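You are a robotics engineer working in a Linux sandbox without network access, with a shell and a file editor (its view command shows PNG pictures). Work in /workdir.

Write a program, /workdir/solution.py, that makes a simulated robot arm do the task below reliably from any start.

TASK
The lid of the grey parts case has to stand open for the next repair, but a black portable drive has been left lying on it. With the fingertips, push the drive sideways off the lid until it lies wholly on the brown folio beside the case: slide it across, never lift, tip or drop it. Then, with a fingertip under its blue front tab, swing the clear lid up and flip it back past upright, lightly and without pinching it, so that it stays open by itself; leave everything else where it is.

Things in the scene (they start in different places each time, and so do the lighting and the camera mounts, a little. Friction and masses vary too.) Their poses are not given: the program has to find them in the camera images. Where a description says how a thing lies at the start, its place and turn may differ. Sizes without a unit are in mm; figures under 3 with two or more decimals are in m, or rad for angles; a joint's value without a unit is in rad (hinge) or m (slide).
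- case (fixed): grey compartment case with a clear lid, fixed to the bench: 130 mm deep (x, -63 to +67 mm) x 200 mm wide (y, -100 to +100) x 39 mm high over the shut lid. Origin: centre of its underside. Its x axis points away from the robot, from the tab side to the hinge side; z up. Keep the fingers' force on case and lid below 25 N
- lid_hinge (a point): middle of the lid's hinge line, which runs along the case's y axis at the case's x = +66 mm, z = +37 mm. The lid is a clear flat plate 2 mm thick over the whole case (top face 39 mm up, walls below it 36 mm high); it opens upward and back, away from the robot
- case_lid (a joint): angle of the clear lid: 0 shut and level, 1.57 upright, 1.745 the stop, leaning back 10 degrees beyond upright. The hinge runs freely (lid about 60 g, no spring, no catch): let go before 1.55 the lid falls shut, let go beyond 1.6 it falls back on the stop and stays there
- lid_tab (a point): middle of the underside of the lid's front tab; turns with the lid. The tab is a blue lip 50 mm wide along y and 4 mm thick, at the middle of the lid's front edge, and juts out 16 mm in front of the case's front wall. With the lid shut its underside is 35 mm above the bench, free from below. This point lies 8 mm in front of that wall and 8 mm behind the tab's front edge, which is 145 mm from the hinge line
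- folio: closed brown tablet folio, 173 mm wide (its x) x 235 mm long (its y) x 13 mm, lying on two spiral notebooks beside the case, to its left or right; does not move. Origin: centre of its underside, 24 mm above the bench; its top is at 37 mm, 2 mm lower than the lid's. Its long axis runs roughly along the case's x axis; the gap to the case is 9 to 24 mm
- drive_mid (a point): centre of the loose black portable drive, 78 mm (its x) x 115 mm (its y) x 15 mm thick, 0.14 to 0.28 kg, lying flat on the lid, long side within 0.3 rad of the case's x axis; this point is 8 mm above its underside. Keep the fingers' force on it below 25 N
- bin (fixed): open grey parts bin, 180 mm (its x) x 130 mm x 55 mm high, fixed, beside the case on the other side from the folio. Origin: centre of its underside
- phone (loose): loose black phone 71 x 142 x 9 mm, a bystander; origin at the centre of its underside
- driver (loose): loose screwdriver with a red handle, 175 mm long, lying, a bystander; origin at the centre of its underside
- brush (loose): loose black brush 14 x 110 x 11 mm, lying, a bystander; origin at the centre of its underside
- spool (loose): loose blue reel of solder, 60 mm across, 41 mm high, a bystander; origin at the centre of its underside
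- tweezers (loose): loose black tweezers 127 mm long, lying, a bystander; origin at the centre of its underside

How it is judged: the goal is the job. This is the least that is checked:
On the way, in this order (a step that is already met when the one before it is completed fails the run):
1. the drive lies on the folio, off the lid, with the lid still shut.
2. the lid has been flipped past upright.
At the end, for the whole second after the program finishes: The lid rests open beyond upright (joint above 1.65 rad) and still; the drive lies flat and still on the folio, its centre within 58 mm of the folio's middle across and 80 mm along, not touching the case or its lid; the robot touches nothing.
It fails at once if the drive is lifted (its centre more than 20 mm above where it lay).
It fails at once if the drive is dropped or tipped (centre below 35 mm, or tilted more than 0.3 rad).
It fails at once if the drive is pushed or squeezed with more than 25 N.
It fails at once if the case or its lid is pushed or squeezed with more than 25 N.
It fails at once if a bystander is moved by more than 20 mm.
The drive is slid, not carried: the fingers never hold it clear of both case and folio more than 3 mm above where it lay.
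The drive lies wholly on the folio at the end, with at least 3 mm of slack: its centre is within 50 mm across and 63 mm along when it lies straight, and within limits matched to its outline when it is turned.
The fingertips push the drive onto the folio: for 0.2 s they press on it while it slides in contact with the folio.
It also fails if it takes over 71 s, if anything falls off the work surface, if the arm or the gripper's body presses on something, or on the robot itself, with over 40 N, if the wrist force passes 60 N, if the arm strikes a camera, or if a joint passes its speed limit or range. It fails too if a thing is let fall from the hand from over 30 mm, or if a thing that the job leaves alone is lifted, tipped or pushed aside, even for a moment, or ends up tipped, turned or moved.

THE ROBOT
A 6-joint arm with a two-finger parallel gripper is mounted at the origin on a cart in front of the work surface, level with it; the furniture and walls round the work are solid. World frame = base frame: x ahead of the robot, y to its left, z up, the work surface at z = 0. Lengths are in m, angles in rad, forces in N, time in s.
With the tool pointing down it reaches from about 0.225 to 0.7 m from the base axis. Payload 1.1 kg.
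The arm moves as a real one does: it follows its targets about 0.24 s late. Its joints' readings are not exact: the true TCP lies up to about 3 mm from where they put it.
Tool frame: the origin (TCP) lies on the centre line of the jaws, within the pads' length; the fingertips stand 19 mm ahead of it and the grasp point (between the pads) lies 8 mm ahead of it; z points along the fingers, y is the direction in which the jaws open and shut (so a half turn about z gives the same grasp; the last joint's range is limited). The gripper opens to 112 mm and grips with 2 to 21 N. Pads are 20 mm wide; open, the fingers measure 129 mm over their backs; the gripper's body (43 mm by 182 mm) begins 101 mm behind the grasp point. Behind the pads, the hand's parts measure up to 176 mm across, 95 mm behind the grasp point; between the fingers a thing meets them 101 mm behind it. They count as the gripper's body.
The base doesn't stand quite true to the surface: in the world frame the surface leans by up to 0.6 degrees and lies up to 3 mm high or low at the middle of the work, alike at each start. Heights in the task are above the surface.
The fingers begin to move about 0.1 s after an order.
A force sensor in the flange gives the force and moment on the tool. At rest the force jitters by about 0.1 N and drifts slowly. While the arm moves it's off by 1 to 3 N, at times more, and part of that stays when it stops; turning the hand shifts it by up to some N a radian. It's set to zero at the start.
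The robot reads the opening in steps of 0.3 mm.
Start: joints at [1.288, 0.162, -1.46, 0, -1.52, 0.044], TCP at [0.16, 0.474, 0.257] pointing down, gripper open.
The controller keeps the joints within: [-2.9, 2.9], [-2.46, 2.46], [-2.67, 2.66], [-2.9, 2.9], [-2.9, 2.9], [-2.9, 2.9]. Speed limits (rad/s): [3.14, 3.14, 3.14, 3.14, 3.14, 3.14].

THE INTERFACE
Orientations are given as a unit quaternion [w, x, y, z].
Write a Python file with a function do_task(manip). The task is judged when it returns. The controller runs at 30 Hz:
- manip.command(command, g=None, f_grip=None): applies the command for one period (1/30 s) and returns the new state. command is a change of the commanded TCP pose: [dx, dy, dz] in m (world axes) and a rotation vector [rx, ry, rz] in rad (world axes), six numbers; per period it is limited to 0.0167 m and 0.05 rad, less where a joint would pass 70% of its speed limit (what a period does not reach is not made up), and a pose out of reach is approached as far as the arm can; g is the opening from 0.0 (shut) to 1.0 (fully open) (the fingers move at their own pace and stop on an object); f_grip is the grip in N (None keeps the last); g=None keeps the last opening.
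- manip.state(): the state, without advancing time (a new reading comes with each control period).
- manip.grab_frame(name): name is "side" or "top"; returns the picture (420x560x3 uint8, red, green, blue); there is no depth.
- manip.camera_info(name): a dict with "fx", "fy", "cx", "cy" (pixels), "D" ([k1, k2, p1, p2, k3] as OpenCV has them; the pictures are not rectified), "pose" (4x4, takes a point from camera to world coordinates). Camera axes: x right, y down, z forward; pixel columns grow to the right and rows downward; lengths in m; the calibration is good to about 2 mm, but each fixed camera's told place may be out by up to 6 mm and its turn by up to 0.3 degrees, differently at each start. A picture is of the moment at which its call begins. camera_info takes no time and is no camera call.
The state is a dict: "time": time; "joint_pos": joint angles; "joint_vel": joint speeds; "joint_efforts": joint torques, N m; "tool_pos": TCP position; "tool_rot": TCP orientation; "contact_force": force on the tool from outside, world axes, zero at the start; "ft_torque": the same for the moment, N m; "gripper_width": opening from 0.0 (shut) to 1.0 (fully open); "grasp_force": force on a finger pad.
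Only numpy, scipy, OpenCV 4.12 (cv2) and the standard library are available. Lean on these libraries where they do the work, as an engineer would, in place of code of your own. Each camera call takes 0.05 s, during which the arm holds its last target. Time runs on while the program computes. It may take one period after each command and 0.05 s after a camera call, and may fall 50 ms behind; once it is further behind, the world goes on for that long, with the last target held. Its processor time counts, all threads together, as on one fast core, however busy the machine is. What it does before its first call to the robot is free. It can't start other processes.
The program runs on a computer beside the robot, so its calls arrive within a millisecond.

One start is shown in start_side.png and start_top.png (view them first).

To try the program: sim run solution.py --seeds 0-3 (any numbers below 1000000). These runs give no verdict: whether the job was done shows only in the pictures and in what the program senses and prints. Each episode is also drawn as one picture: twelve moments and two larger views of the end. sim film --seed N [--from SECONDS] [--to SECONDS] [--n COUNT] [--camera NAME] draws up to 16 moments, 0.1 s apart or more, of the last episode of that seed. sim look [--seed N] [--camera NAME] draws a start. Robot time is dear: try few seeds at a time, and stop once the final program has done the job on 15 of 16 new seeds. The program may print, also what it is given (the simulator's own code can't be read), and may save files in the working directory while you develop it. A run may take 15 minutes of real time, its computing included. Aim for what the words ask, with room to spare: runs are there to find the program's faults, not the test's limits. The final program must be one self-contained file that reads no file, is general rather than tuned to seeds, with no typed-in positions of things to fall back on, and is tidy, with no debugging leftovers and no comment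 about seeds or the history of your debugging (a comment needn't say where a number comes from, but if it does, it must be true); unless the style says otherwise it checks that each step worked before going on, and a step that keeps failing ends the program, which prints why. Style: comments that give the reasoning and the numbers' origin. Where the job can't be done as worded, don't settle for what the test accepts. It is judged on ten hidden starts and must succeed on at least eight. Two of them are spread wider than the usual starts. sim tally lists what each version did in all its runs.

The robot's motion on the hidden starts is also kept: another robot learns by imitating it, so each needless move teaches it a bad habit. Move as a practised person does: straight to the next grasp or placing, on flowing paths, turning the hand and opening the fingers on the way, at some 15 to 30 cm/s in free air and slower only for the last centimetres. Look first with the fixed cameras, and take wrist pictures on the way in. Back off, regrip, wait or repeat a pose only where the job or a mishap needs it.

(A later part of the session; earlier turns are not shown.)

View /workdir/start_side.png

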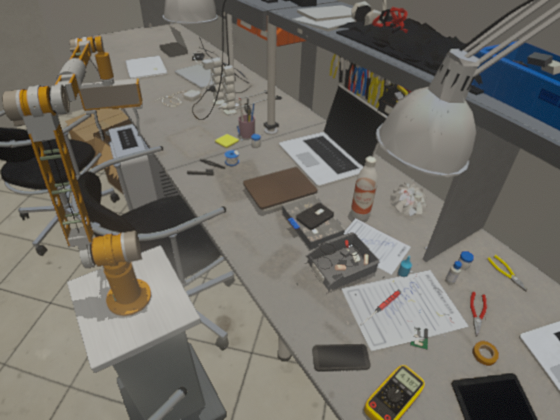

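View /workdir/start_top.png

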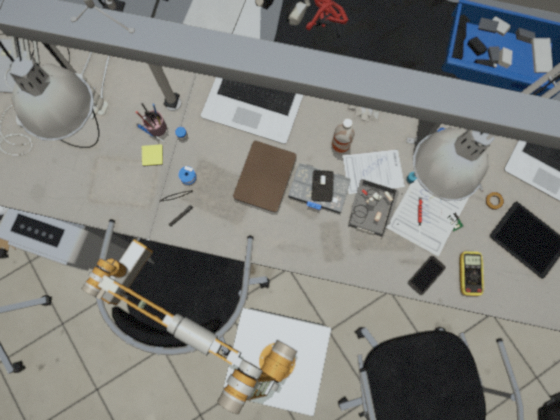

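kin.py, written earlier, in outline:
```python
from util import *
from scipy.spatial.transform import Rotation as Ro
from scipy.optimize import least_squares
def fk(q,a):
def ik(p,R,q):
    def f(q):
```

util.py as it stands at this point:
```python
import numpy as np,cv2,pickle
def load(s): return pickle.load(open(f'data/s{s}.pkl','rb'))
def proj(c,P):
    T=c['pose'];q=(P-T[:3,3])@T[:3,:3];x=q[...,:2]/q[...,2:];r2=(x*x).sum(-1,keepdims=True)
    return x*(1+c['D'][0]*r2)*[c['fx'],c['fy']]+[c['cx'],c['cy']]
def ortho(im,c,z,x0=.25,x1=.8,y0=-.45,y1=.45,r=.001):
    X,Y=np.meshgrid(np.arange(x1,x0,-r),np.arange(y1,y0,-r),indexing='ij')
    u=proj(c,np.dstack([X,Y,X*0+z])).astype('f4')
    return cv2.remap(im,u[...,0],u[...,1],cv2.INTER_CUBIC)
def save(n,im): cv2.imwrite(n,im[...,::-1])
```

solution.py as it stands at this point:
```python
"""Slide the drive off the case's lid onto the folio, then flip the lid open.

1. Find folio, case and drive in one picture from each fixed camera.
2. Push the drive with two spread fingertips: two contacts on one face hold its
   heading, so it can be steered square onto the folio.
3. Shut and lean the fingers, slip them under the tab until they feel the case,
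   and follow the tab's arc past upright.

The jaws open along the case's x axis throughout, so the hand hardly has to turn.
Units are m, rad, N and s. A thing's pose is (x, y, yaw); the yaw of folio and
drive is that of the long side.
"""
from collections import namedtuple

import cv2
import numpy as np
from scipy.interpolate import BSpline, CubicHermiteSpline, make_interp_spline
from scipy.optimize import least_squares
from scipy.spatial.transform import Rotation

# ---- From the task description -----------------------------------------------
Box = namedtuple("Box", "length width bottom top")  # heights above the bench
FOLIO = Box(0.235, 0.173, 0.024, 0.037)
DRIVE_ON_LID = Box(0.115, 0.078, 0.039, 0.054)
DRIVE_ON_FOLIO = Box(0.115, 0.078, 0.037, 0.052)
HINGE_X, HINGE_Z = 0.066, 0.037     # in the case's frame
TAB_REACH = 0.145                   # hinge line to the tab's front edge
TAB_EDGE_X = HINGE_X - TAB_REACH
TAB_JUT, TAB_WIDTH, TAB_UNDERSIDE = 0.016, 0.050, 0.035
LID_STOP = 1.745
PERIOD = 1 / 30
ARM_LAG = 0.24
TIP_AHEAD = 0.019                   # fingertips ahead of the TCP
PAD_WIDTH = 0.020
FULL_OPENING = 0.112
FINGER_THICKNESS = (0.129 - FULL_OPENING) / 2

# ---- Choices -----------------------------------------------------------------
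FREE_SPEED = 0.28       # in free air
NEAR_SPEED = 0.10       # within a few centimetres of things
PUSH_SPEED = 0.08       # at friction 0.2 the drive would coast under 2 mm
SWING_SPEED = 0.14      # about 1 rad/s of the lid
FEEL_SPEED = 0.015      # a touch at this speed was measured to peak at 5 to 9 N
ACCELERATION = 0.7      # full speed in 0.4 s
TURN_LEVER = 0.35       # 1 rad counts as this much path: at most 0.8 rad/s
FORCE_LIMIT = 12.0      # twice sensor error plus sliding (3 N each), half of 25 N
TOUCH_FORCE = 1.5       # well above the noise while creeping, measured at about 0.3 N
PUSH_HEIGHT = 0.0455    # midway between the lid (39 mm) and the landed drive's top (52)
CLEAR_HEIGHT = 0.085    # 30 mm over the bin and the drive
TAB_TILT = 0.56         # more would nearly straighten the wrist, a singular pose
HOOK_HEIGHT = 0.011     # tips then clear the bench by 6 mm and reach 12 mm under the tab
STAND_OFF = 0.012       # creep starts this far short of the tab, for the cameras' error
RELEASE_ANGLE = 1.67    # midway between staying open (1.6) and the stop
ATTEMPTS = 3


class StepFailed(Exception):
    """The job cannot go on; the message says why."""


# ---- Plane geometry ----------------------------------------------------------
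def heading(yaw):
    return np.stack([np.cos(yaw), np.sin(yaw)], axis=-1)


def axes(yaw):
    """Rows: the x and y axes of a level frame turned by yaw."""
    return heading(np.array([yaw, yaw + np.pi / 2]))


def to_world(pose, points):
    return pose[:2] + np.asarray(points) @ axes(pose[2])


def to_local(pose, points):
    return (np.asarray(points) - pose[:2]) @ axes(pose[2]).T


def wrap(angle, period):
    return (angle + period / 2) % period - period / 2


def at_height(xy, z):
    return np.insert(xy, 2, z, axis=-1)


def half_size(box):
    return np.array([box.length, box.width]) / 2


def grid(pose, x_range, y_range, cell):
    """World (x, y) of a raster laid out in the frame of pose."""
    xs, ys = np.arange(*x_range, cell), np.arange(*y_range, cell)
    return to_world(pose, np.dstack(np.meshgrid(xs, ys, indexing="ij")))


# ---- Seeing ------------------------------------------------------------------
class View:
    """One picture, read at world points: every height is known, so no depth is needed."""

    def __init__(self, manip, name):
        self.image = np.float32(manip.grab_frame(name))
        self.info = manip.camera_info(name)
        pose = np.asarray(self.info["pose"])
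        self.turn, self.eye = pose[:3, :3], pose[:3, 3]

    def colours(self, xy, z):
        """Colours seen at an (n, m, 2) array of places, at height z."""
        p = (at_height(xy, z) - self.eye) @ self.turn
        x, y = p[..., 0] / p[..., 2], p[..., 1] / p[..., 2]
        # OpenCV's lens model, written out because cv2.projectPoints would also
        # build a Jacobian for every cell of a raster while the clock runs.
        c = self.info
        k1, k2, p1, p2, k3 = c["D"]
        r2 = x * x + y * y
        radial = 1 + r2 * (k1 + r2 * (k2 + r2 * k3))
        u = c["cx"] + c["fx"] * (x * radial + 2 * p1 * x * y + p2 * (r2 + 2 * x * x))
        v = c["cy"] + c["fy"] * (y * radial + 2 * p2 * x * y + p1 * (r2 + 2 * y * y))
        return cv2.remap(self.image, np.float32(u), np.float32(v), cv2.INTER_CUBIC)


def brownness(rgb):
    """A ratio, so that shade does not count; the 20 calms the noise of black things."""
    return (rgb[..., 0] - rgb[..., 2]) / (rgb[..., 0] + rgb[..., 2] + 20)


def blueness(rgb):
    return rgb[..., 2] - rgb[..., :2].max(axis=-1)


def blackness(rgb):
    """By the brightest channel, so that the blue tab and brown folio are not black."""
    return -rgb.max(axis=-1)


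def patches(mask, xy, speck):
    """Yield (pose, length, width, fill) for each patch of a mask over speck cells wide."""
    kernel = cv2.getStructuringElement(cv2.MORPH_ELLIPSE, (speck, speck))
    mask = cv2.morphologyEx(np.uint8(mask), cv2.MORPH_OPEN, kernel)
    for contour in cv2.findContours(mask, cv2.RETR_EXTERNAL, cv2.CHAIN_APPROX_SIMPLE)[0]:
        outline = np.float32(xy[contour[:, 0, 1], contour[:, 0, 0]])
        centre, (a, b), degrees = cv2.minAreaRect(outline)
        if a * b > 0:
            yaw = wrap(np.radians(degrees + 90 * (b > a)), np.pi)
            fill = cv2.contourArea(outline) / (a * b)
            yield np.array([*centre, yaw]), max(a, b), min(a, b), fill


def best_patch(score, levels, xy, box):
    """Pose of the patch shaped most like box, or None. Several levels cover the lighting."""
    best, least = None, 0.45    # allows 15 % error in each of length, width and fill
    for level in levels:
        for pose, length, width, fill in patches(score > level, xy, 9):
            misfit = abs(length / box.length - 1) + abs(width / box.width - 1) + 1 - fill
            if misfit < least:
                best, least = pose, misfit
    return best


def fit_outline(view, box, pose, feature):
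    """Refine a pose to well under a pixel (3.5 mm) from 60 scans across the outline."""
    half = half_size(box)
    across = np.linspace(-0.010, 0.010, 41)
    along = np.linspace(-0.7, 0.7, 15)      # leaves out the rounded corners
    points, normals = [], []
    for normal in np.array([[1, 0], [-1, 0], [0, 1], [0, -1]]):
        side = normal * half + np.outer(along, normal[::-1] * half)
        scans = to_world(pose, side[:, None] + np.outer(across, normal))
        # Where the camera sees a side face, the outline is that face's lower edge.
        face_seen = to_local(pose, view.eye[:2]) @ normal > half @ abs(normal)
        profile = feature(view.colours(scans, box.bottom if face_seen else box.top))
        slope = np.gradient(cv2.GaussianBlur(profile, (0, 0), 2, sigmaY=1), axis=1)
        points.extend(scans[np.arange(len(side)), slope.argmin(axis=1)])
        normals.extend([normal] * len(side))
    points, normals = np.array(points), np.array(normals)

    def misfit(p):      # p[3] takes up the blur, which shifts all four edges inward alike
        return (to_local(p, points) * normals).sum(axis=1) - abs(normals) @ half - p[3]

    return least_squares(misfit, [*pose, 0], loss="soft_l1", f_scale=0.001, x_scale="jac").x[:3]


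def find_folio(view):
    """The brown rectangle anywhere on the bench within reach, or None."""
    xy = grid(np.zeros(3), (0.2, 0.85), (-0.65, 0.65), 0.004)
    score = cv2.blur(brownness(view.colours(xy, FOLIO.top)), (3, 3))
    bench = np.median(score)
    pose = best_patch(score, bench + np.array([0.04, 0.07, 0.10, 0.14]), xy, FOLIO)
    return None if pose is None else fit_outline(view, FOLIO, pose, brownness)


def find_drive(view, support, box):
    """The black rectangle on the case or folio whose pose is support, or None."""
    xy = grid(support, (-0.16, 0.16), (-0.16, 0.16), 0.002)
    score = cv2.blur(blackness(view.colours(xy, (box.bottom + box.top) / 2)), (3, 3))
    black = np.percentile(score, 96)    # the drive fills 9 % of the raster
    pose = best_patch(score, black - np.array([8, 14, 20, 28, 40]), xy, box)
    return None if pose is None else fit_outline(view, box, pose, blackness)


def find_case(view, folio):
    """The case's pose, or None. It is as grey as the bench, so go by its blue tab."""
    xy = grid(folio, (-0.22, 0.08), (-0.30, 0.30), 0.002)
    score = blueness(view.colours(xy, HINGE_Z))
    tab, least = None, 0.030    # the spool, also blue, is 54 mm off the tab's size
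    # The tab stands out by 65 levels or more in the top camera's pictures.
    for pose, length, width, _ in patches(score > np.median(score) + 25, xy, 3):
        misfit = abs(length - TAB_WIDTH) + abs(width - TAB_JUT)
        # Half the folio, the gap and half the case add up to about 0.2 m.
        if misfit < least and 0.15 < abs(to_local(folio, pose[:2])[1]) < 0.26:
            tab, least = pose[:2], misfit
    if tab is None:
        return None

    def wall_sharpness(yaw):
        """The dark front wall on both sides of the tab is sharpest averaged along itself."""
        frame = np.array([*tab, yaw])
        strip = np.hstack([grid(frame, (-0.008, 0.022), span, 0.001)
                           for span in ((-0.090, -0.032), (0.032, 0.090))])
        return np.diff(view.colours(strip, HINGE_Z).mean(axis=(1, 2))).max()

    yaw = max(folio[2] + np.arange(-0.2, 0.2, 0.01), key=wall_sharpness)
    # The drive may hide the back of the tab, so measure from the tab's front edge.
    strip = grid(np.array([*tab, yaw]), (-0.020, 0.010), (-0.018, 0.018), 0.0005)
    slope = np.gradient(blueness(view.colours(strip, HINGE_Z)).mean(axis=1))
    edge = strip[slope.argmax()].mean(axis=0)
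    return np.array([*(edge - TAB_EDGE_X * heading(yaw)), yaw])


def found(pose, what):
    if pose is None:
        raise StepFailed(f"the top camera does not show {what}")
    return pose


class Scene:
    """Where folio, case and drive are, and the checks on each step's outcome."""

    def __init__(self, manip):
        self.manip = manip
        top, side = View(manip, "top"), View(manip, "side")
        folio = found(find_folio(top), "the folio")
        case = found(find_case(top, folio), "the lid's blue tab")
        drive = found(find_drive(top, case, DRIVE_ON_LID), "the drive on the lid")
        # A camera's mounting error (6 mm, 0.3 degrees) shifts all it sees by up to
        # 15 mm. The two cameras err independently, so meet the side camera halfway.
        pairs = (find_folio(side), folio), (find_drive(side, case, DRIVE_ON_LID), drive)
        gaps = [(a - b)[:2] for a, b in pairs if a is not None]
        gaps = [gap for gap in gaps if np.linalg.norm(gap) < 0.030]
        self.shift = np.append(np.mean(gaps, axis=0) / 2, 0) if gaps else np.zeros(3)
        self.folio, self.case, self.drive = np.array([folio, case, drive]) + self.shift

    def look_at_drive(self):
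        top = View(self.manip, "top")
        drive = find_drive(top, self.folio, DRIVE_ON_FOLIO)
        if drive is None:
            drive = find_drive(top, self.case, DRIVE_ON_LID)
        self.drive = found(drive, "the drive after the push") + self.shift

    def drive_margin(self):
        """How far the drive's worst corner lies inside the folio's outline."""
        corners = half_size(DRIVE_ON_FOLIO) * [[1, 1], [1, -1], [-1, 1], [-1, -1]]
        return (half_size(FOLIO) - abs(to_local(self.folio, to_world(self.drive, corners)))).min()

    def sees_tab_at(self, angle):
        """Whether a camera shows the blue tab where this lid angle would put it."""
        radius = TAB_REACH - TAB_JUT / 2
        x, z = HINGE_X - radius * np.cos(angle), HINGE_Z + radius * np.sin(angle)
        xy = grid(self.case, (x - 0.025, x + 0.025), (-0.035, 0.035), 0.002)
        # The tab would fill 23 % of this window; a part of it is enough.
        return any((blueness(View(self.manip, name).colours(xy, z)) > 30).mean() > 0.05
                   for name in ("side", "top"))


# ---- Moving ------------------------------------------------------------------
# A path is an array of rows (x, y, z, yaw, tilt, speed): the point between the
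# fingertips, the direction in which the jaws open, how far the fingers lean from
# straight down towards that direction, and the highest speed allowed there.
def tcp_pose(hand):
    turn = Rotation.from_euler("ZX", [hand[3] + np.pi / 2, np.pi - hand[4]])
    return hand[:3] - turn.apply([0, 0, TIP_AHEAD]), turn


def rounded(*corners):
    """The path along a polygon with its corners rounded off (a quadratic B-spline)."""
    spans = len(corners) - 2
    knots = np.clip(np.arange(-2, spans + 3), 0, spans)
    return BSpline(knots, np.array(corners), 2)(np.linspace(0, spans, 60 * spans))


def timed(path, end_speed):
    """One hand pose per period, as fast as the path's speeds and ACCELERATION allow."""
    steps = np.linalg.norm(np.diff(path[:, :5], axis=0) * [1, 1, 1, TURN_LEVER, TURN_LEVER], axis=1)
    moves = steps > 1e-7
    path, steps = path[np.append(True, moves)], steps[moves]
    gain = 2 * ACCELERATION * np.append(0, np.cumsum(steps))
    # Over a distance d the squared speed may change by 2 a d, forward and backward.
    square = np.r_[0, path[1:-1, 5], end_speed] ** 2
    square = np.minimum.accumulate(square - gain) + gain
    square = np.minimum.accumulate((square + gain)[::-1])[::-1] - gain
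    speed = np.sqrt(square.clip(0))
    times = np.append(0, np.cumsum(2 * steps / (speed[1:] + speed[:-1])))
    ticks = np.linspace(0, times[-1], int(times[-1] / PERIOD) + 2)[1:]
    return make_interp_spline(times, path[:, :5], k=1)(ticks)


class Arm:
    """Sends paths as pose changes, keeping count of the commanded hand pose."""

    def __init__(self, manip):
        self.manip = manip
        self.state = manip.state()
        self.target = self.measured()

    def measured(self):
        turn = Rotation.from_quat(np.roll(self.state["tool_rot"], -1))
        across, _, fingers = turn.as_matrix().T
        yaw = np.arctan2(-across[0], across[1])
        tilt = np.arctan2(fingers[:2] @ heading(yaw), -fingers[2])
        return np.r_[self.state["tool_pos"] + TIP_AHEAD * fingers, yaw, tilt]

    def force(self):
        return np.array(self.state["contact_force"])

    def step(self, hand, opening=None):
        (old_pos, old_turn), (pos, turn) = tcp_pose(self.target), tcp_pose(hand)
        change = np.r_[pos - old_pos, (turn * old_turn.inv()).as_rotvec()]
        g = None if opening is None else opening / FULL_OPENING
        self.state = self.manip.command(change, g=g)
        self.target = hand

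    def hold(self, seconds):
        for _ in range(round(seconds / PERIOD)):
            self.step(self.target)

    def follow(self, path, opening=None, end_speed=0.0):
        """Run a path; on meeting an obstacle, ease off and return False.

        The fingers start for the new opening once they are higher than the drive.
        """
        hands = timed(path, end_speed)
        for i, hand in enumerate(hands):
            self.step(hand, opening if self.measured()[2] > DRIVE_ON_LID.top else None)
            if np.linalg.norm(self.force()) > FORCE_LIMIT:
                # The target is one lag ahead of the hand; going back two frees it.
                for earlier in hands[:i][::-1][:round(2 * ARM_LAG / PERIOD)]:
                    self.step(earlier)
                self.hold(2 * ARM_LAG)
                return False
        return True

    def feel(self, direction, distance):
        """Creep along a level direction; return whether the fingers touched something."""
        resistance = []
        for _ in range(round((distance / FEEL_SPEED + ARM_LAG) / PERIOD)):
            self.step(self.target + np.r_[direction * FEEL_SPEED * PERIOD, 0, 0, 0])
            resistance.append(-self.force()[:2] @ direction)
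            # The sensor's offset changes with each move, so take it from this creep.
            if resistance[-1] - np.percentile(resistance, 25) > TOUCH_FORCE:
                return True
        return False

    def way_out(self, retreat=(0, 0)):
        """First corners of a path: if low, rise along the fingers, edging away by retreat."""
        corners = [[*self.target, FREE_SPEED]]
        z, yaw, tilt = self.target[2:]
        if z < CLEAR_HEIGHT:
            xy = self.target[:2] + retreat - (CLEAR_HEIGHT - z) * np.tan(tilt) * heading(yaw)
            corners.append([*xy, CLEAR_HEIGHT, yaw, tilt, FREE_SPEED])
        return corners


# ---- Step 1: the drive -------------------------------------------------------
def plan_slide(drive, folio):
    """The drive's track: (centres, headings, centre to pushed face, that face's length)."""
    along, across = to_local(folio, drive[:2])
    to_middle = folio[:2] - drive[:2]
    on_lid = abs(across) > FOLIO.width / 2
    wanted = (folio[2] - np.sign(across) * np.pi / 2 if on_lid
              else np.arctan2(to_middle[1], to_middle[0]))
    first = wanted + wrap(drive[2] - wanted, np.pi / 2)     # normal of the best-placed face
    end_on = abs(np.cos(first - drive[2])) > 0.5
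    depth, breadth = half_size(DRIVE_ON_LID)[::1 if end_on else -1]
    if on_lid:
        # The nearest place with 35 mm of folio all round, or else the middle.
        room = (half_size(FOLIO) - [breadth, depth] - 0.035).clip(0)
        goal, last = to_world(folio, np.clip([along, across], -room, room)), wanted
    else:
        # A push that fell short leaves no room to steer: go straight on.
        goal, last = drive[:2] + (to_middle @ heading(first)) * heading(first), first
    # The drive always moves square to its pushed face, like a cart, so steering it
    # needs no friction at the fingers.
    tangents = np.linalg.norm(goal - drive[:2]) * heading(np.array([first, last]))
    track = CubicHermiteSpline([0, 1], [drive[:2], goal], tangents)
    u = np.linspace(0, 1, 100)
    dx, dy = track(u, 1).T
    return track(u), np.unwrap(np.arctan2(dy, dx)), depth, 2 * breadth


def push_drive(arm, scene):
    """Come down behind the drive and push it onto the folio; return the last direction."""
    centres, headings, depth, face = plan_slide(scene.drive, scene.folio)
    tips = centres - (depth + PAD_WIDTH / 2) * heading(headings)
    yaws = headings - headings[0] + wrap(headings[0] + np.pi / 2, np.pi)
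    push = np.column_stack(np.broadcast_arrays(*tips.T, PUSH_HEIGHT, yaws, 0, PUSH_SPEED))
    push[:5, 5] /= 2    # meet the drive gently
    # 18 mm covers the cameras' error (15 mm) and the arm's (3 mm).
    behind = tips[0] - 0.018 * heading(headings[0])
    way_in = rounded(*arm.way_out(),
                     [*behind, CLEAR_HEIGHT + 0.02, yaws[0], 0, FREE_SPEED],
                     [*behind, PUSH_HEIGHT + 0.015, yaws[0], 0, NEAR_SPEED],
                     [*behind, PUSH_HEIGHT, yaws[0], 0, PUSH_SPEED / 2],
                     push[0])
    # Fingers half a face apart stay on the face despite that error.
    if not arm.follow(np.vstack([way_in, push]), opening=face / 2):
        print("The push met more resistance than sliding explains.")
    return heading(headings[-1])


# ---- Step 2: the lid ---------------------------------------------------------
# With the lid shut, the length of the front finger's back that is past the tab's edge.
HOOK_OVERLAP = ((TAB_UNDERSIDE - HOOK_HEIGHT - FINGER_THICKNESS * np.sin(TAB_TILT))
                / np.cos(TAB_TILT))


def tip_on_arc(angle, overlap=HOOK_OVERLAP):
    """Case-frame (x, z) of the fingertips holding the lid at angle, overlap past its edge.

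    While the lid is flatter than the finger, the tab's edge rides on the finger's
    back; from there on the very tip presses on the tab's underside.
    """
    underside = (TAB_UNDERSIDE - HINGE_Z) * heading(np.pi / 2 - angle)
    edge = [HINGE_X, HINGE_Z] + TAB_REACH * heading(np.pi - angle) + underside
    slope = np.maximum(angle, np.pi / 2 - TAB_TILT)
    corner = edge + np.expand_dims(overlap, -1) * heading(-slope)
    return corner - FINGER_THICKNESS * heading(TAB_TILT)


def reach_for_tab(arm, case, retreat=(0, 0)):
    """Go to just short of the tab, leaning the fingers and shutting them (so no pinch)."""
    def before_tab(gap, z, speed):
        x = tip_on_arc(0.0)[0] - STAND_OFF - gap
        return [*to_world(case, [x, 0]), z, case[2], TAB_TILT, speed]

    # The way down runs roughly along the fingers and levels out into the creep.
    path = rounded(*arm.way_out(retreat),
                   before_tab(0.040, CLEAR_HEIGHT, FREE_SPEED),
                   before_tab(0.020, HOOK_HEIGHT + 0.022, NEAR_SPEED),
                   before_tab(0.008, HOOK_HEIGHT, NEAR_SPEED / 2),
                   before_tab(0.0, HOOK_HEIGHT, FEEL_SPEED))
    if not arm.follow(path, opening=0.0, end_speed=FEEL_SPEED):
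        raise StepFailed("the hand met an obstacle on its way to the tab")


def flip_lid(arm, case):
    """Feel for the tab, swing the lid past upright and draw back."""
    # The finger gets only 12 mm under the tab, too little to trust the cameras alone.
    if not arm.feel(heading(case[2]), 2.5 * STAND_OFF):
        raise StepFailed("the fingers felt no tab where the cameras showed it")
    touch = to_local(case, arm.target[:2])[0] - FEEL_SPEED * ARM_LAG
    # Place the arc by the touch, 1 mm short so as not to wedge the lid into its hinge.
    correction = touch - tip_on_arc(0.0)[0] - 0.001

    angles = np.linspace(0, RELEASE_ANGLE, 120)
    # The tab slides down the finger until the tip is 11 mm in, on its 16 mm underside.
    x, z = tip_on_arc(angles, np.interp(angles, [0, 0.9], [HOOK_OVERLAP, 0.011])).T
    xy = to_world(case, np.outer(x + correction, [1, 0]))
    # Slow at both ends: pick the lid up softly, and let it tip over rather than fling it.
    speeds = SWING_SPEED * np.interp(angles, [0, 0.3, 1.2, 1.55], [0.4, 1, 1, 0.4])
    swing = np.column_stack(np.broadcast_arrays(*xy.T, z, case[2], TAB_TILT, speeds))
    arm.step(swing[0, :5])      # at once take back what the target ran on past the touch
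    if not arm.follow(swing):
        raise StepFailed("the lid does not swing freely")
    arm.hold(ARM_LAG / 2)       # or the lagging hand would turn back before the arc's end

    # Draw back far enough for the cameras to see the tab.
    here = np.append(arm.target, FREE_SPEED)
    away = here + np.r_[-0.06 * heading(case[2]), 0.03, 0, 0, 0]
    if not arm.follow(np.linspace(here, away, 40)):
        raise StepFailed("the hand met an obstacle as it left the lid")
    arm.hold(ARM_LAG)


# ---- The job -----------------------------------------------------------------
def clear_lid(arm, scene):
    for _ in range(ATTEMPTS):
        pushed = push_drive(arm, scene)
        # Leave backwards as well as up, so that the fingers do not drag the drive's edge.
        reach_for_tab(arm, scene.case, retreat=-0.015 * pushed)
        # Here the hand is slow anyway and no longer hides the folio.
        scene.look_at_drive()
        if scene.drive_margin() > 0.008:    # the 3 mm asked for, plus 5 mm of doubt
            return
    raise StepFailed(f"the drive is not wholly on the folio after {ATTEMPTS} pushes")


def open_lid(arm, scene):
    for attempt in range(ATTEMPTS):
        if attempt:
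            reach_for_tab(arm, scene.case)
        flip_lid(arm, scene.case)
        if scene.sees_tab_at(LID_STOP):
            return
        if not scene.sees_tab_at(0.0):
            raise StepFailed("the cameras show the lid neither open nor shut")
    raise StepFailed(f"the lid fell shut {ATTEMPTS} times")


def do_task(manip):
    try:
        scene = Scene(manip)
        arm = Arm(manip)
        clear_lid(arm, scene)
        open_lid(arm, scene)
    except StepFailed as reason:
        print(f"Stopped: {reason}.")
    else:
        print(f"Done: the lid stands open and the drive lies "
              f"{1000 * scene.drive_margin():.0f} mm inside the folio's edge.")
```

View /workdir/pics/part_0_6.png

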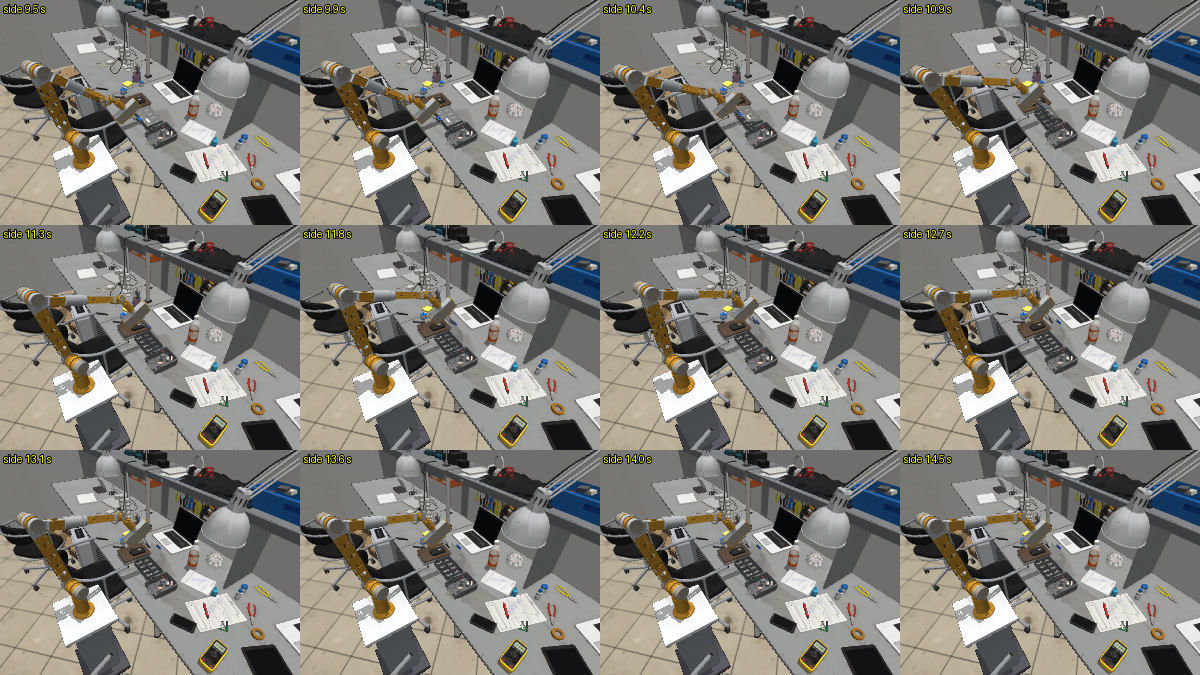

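```bash
cd /workdir; python3 - <<'E'
s=open('solution.py').read()
def rep(a,b):
    global s
    assert s.count(a)==1,a
    s=s.replace(a,b)
rep("TOUCH_FORCE = 1.5       # well above the noise while creeping, measured at about 0.3 N","TOUCH_FORCE = 2.0       # twice what the reading was measured to wander in a creep")
rep("so take it from this creep.","so take it from the last second.")
rep("np.percentile(resistance, 25)","np.percentile(resistance[-30:], 25)")
rep("# a touch at this speed was measured to peak at 5 to 9 N","# touches at this speed were measured to stay under 9 N")
rep("TURN_LEVER = 0.35       # 1 rad counts as this much path: at most 0.8 rad/s","TURN_RATE = 0.8         # about half the controller's limit, so no command is cut short")
rep("""    steps = np.linalg.norm(np.diff(path[:, :5], axis=0) * [1, 1, 1, TURN_LEVER, TURN_LEVER], axis=1)
""","""    changes = np.diff(path[:, :5], axis=0)
    changes[:, 3:] *= path[1:, 5:] / TURN_RATE      # a turn counts as the travel that takes as long
    steps = np.linalg.norm(changes, axis=1)
""")
rep("before_tab(0.020,","before_tab(0.018,");rep("before_tab(0.008,","before_tab(0.006,")
open('solution.py','w').write(s)
E
cat > off.py <<'E'
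from kin import *
import solution as S,types
rng=np.random.default_rng(0)
class M:
    def __init__(s): s.q=np.array([1.288,.162,-1.46,0,-1.52,.044]);s.p,R=fk(s.q,A);s.R=Ro.from_matrix(R);s.Q=[s.q];s.n=0;s.mx=0
    def state(s): return dict(tool_pos=s.p,tool_rot=np.roll(s.R.as_quat(),1),contact_force=np.zeros(3))
    def command(s,c,g=None):
        s.p=s.p+c[:3];s.R=Ro.from_rotvec(c[3:])*s.R;s.n+=1;s.mx=max(s.mx,np.linalg.norm(c[:3])/.0167,np.linalg.norm(c[3:])/.05)
        if s.n%5==0: s.q,e=ik(s.p,s.R,s.q);s.Q.append(s.q);assert e<1e-4
        return s.state()
S.Arm.feel=lambda *a:True
for x,y,yaw in[(.48,0,0),(.48,-.03,.3),(.48,.05,-.3),(.49,.2,-.3),(.49,.2,.3),(.5,.08,.2),(.66,.2,-.3),(.66,.2,.3),(.66,-.04,.3),(.66,-.04,-.3),(.58,0,0)]:
  for sd in(1,-1):
    c=np.array([x,y,yaw]);sc=types.SimpleNamespace(case=c,folio=np.r_[S.to_world(c,[-.02,sd*.203]),yaw],drive=np.r_[S.to_world(c,[.005,0]),yaw+rng.uniform(-.6,.6)])
    m=M();a=S.Arm(m);p=S.push_drive(a,sc);S.reach_for_tab(a,c,-.015*p);S.flip_lid(a,c);Q=np.array(m.Q)
    print(c,sd,'T %.1f cmd %.2f qd %.2f q3 %.2f q5 %.2f q6 %.2f'%(m.n/30,m.mx,abs(np.diff(Q,axis=0)).max()*6,Q[:,2].min(),Q[:,4].max(),abs(Q[:,5]).max()))
E
python3 off.py > off.txt 2>&1 &
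for s in $(seq 100 179); do sim look --seed $s --camera top >/dev/null; done; wait; cat off.txt
cat > lk.py <<'E'
from util import *
from solution import *
np.set_printoptions(precision=0,suppress=True,linewidth=200)
cs=[load(s)['top'][1] for s in range(16)];ci=dict(cs[0]);T=np.mean([c['pose'] for c in cs],0);T[:3,:3]=Rotation.from_matrix(T[:3,:3]).as_matrix();ci['pose']=T
class M:
    def grab_frame(s,n): return im
    def camera_info(s,n): return ci
o=[];R=[]
for s in range(100,180):
    im=cv2.imread(f'pics/look_{s}.png')[...,::-1].copy();v=View(M(),'top')
    try: f=found(find_folio(v),'f');c=found(find_case(v,f),'c');d=found(find_drive(v,c,DRIVE_ON_LID),'d')
    except StepFailed as e: print(s,e);continue
    R.append(np.r_[c,to_local(c,f[:2]),f[2]-c[2],to_local(c,d[:2]),wrap(d[2]-c[2],np.pi/2)]*1e3)
    t=np.uint8(v.colours(grid(c,(-.16,.12),(-.31,.31),.0028),.039).clip(0,255))
    for p,h,col in[(f,half_size(FOLIO),(255,255,0)),(d,half_size(DRIVE_ON_LID),(0,255,0)),(c,np.array([.065,.1]),(255,0,0))]:
        q=(to_local(c,to_world(p,h*[[1,1],[1,-1],[-1,-1],[-1,1]]))+[.16,.31])/.0028;cv2.polylines(t,[np.int32(q[:,::-1].round())],True,col)
    o.append(t)
print(np.min(R,0),np.max(R,0),sep='\n')
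o+=[o[0]*0]*(80-len(o));save('b.png',np.vstack([np.hstack(o[i:i+8]) for i in range(0,80,8)]))
E
python3 lk.py
```

View /workdir/b.png

```text
[0.48 0.   0.  ] 1 T 11.5 cmd 0.54 qd 0.90 q3 -2.60 q5 -0.29 q6 1.82
[0.48 0.   0.  ] -1 T 11.2 cmd 0.56 qd 1.02 q3 -2.60 q5 -0.29 q6 1.82
[ 0.48 -0.03  0.3 ] 1 T 11.9 cmd 0.56 qd 1.84 q3 -2.44 q5 -0.53 q6 2.79
[ 0.48 -0.03  0.3 ] -1 T 11.6 cmd 0.56 qd 0.89 q3 -2.44 q5 -0.53 q6 2.79
[ 0.48  0.05 -0.3 ] 1 T 11.5 cmd 0.54 qd 1.14 q3 -2.53 q5 -0.53 q6 1.64
[ 0.48  0.05 -0.3 ] -1 T 11.3 cmd 0.52 qd 1.79 q3 -2.53 q5 -0.53 q6 1.51
[ 0.49  0.2  -0.3 ] 1 T 10.8 cmd 0.55 qd 1.16 q3 -2.26 q5 -0.71 q6 1.09
[ 0.49  0.2  -0.3 ] -1 T 10.7 cmd 0.54 qd 1.49 q3 -2.26 q5 -0.71 q6 1.08
[0.49 0.2  0.3 ] 1 T 11.1 cmd 0.50 qd 0.98 q3 -2.49 q5 -0.26 q6 1.62
[0.49 0.2  0.3 ] -1 T 11.4 cmd 0.42 qd 1.27 q3 -2.49 q5 -0.26 q6 1.88
[0.5  0.08 0.2 ] 1 T 11.7 cmd 0.49 qd 0.92 q3 -2.52 q5 -0.27 q6 2.06
[0.5  0.08 0.2 ] -1 T 11.4 cmd 0.56 qd 0.91 q3 -2.52 q5 -0.27 q6 1.92
[ 0.66  0.2  -0.3 ] 1 T 11.7 cmd 0.54 qd 1.66 q3 -1.90 q5 -0.63 q6 1.47
[ 0.66  0.2  -0.3 ] -1 T 11.8 cmd 0.53 qd 1.36 q3 -1.90 q5 -0.63 q6 1.21
[0.66 0.2  0.3 ] 1 T 11.8 cmd 0.50 qd 1.22 q3 -2.06 q5 -0.29 q6 1.91
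[0.66 0.2  0.3 ] -1 T 11.4 cmd 0.55 qd 1.26 q3 -2.06 q5 -0.29 q6 1.80
[ 0.66 -0.04  0.3 ] 1 T 12.5 cmd 0.50 qd 1.50 q3 -2.00 q5 -0.49 q6 2.61
[ 0.66 -0.04  0.3 ] -1 T 11.6 cmd 0.52 qd 1.28 q3 -2.01 q5 -0.48 q6 2.60
[ 0.66 -0.04 -0.3 ] 1 T 11.9 cmd 0.55 qd 1.33 q3 -2.14 q5 -0.34 q6 1.30
[ 0.66 -0.04 -0.3 ] -1 T 11.6 cmd 0.56 qd 1.49 q3 -2.14 q5 -0.34 q6 1.51
[0.58 0.   0.  ] 1 T 12.0 cmd 0.55 qd 1.01 q3 -2.35 q5 -0.24 q6 1.60
[0.58 0.   0.  ] -1 T 11.6 cmd 0.56 qd 0.99 q3 -2.35 q5 -0.24 q6 1.83
[ WARN:0@0.441] global loadsave.cpp:275 findDecoder imread_('pics/look_100.png'): can't open/read file: check file path/integrity
Traceback (most recent call last):
  File "/workdir/lk.py", line 10, in <module>
    im=cv2.imread(f'pics/look_{s}.png')[...,::-1].copy();v=View(M(),'top')
       ~~~~~~~~~~~~~~~~~~~~~~~~~~~~~~~~^^^^^^^^^^
TypeError: 'NoneType' object is not subscriptable
```

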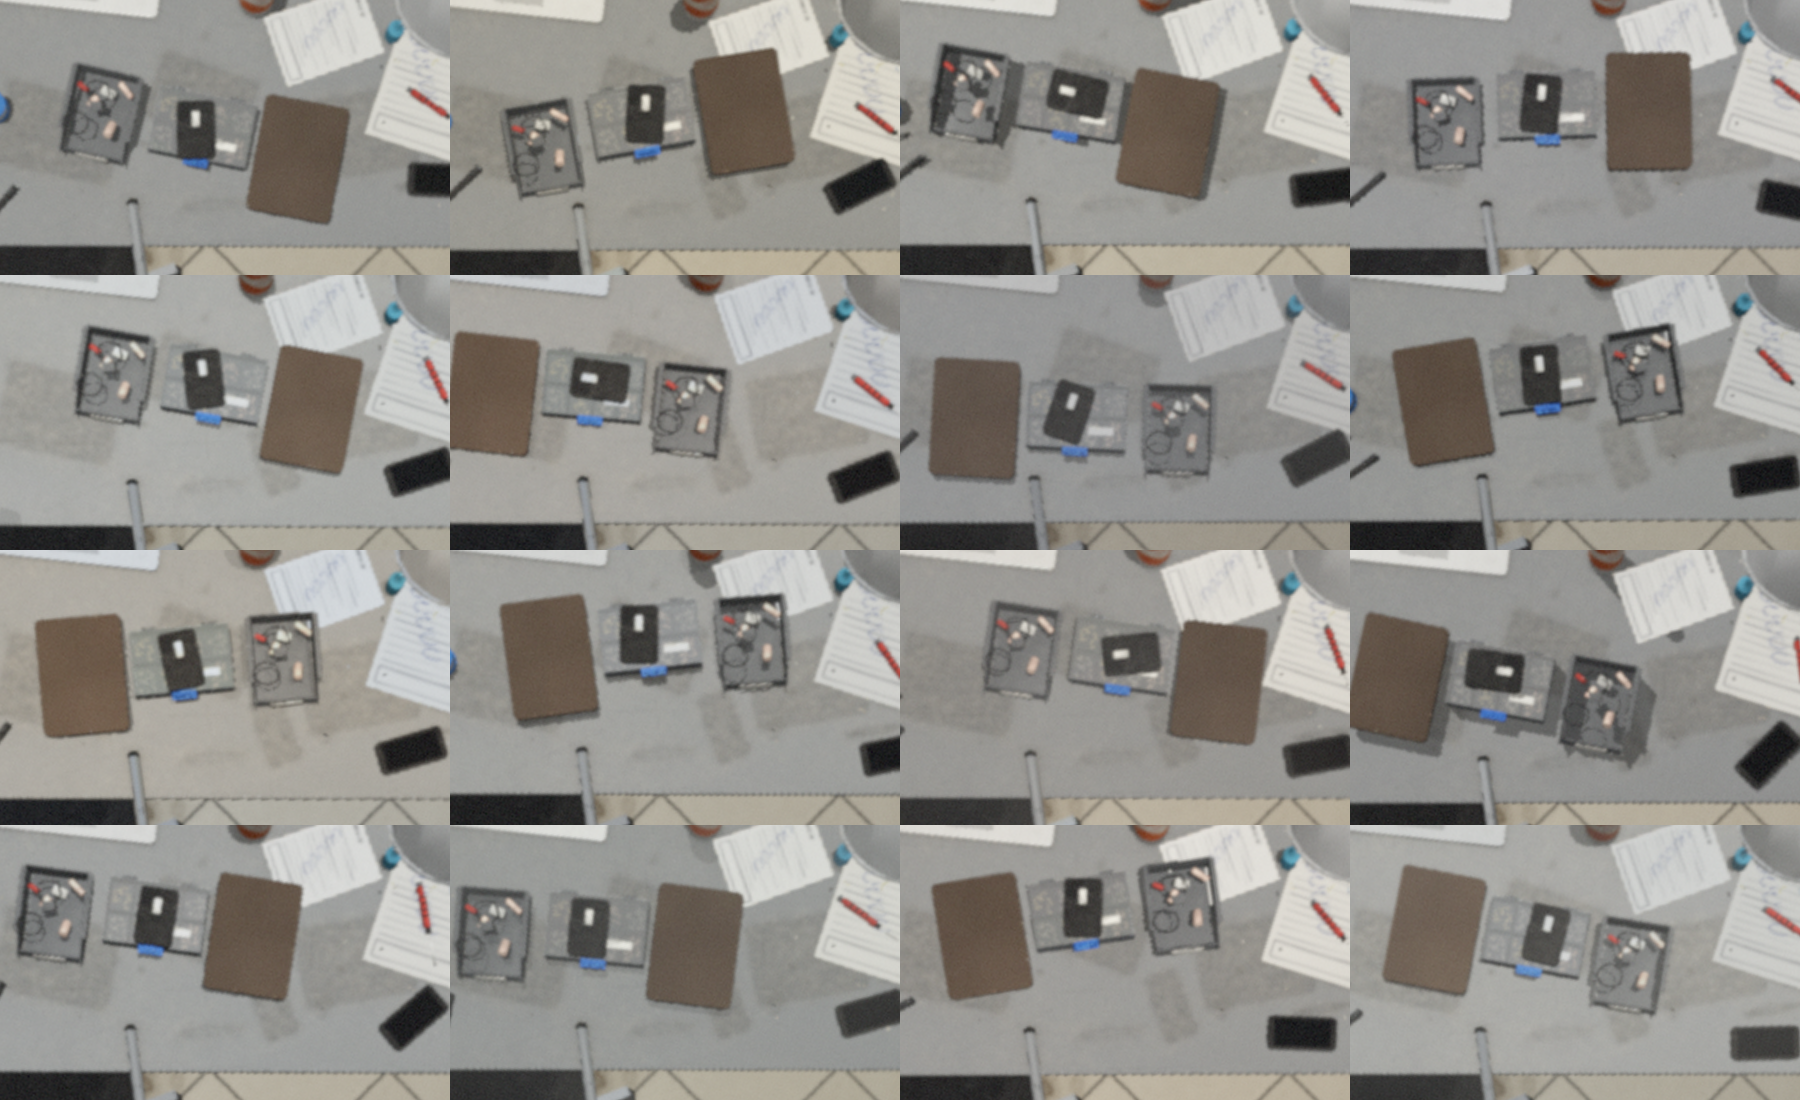

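```bash
cd /workdir; ls pics/look_* | wc -l; sed -i "s/^for s in range(100,180):/import glob,os\nfor s,fn in enumerate(sorted(glob.glob('pics\/look_*'),key=os.path.getmtime)[2:],100):/; s/f'pics\/look_{s}.png'/fn/" lk.py; echo "R=np.array(R);print(R.argmin(0)+100,R.argmax(0)+100)" >> lk.py; python3 lk.py
```

View /workdir/b.png

```text
82
[ 486.  -87. -250. -166. -205. -120.  -95. -124. -289.]
[648. 478. 238. -11. 207.  40.  17.  26. 296.]
[139 123 139 117 125 117 117 117 166] [127 117 126 165 152 165 132 105 100]
```

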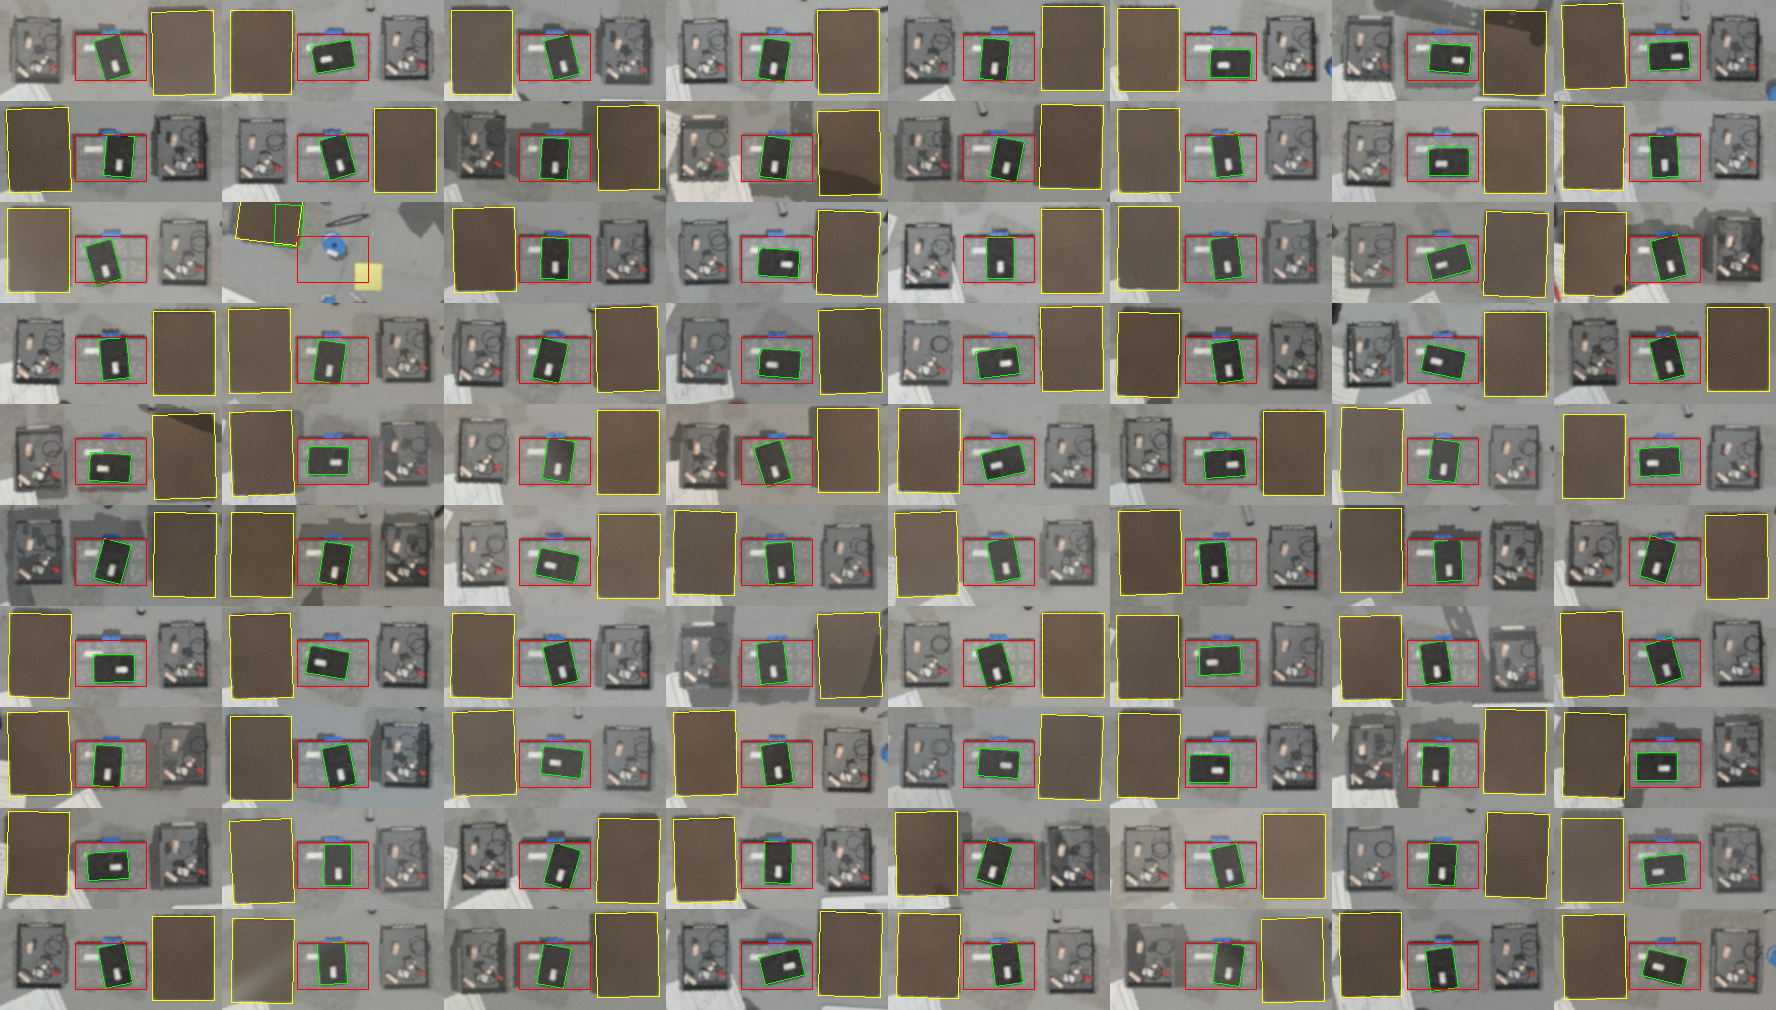

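```bash
cd /workdir; python3 - <<'E'
s=open('solution.py').read()
def rep(a,b):
    global s
    assert s.count(a)==1,a
    s=s.replace(a,b)
rep("""        outline = np.float32(xy[contour[:, 0, 1], contour[:, 0, 0]])
""","""        cells = contour[:, 0, ::-1]
        if cells.min() == 0 or (cells + 1 == mask.shape).any():
            continue    # cut by the raster's border, so its shape means nothing
        outline = np.float32(xy[tuple(cells.T)])
""")
rep('''def blueness(rgb):''','''def greyness(rgb):
    """Tells the drive from the folio even where a shadow makes the folio as dark."""
    return -brownness(rgb)


def blueness(rgb):''')
a=s.index("def find_drive");b=s.index("def find_case")
s=s[:a]+'''def find_drive(view, case):
    """The black rectangle on or partly on the lid, or None."""
    box = DRIVE_ON_LID
    xy = grid(case, (-0.12, 0.12), (-0.26, 0.26), 0.002)
    score = cv2.blur(blackness(view.colours(xy, (box.bottom + box.top) / 2)), (3, 3))
    black = np.percentile(score, 96)    # the drive fills 7 % of the raster
    pose = best_patch(score, black - np.array([8, 14, 20, 28, 40]), xy, box)
    return None if pose is None else fit_outline(view, box, pose, blackness)


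def find_drive_on_folio(view, folio):
    """The drive as a rectangle with brown all round it, or None."""
    box = DRIVE_ON_FOLIO
    xy = grid(folio, (-0.13, 0.13), (-0.10, 0.10), 0.002)
    score = cv2.blur(greyness(view.colours(xy, (box.bottom + box.top) / 2)), (3, 3))
    brown, grey = np.percentile(score, [25, 85])    # the bare folio fills 60 % of the raster
    pose = best_patch(score, np.linspace(brown, grey, 6)[2:5], xy, box)
    return None if pose is None else fit_outline(view, box, pose, greyness)


'''+s[b:]
rep("(-0.22, 0.08), (-0.30, 0.30)","(-0.22, 0.04), (-0.30, 0.30)")
a=s.index("def found(");b=s.index("    def drive_margin")
s=s[:a]+'''def survey(view):
    """Poses of folio, case and drive as one camera has them, or None if it misses one."""
    folio = find_folio(view)
    case = None if folio is None else find_case(view, folio)
    drive = None if case is None else find_drive(view, case)
    return None if drive is None else np.array([folio, case, drive])


class Scene:
    """Where folio, case and drive are, and the checks on each step's outcome."""

    def __init__(self, manip):
        self.manip = manip
        for _ in range(ATTEMPTS):
            seen = {name: survey(View(manip, name)) for name in CAMERAS}
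            seen = {name: poses for name, poses in seen.items() if poses is not None}
            if seen:
                break
        else:
            raise StepFailed("neither camera shows the folio, the tab and the drive")
        # A camera's mounting error (6 mm, 0.3 degrees) shifts all it sees by up to
        # 15 mm. The two cameras err independently, so meet halfway, unless they
        # differ by more than that explains.
        self.shift = dict.fromkeys(CAMERAS, np.zeros(3))
        if len(seen) == 2:
            gap = np.median(seen["side"] - seen["top"], axis=0) * [1, 1, 0]
            if np.linalg.norm(gap) < 0.035:
                self.shift = {"top": gap / 2, "side": -gap / 2}
        name = next(iter(seen))
        self.folio, self.case, self.drive = seen[name] + self.shift[name]

    def look_at_drive(self):
        for name in CAMERAS:
            view = View(self.manip, name)
            drive = find_drive_on_folio(view, self.folio - self.shift[name])
            if drive is None:
                drive = find_drive(view, self.case - self.shift[name])
            if drive is not None:
                self.drive = drive + self.shift[name]
                return
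        raise StepFailed("neither camera shows the drive after the push")

'''+s[b:]
rep('ATTEMPTS = 3\n','ATTEMPTS = 3\nCAMERAS = ("top", "side")   # the top one first: nothing hides the work from it\n')
rep('for name in ("side", "top"))','for name in CAMERAS)')
rep("nothing hides the work from it","it sees the outlines least askew")
open('solution.py','w').write(s)
E
for s in $(seq 100 139); do sim look --seed $s --camera side >/dev/null; done
cat > lk.py <<'E'
from util import *
from solution import *
import glob,os,time
np.set_printoptions(precision=0,suppress=True,linewidth=200)
class M:
    def __init__(s,*a): s.a=a
    def grab_frame(s,n): return s.a[0]
    def camera_info(s,n): return s.a[1]
fs=sorted(glob.glob('pics/look_*'),key=os.path.getmtime)
for n,F in(('top',fs[2:82]),('side',fs[82:])):
    cs=[load(s)[n][1] for s in range(16)];ci=dict(cs[0]);T=np.mean([c['pose'] for c in cs],0);T[:3,:3]=Rotation.from_matrix(T[:3,:3]).as_matrix();ci['pose']=T;R=[]
    for s,m in [(s,M(cv2.imread(f)[...,::-1].copy(),ci)) for s,f in enumerate(F,100)]+[(s,M(*load(s)[n])) for s in range(16)]:
        v=View(m,n);p=survey(v)
        if p is None: f=find_folio(v);print(n,s,'miss',f,f is not None and find_case(v,f));continue
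        f,c,d=p;R.append(np.r_[c,to_local(c,f[:2]),f[2]-c[2],to_local(c,d[:2]),wrap(d[2]-c[2],np.pi/2)]*1e3)
        if find_drive_on_folio(v,f) is not None: print('false drive',s)
    print(n,len(R),np.min(R,0),np.max(R,0),sep='\n')
for f in sorted(glob.glob('data/r_*')):
    L,im,c=pickle.load(open(f,'rb'));fo=[find_folio(View(M(*i),0)) for i in im[:2]]
    for i in im[2:]:
        k=int(i[1]['fx']<400);t=time.process_time();d=find_drive_on_folio(View(M(*i),0),fo[k]);print(k,None if d is None else np.r_[to_local(fo[k],d[:2]),d[2]-fo[k][2],time.process_time()-t]*1e3,end=' ')
    print()
E
python3 lk.py
```

```text
top
96
[ 486.  -87. -250.  -34. -205.  -30.   -9.  -32. -289.]
[648. 197. 238. -10. 207.  40.  17.  26. 296.]
side 104 miss [ 1.  0. -0.] [ 1.  0. -0.]
side 105 miss [ 1. -0.  0.] [1. 0. 0.]
side 108 miss [ 1. -0. -0.] [ 1.  0. -0.]
side 120 miss [1. 0. 0.] [ 1.  0. -0.]
side 128 miss [ 1.  0. -0.] [ 1.  0. -0.]
side 9 miss [1. 0. 0.] [ 1.  0. -0.]
side 11 miss [ 1.  0. -0.] [ 1.  1. -0.]
side
49
[ 492.  -99. -224.  -35. -208.  -30.  -11.  -22. -282.]
[651. 234. 209.  -8. 218.  40.  20.  21. 294.]
0 None 1 [  48.    2. 1566.    8.] 0 [  46.   -2. 1584.    5.] 1 [  48.   -0. 1577.    6.] 
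0 None 1 [24. -9. 31.  6.] 0 [ 23. -14.  15.   5.] 1 [24. -9. 18.  5.] 
0 None 1 [14. 13. -5.  5.] 0 None 1 [14. 13. -4.  5.]
```

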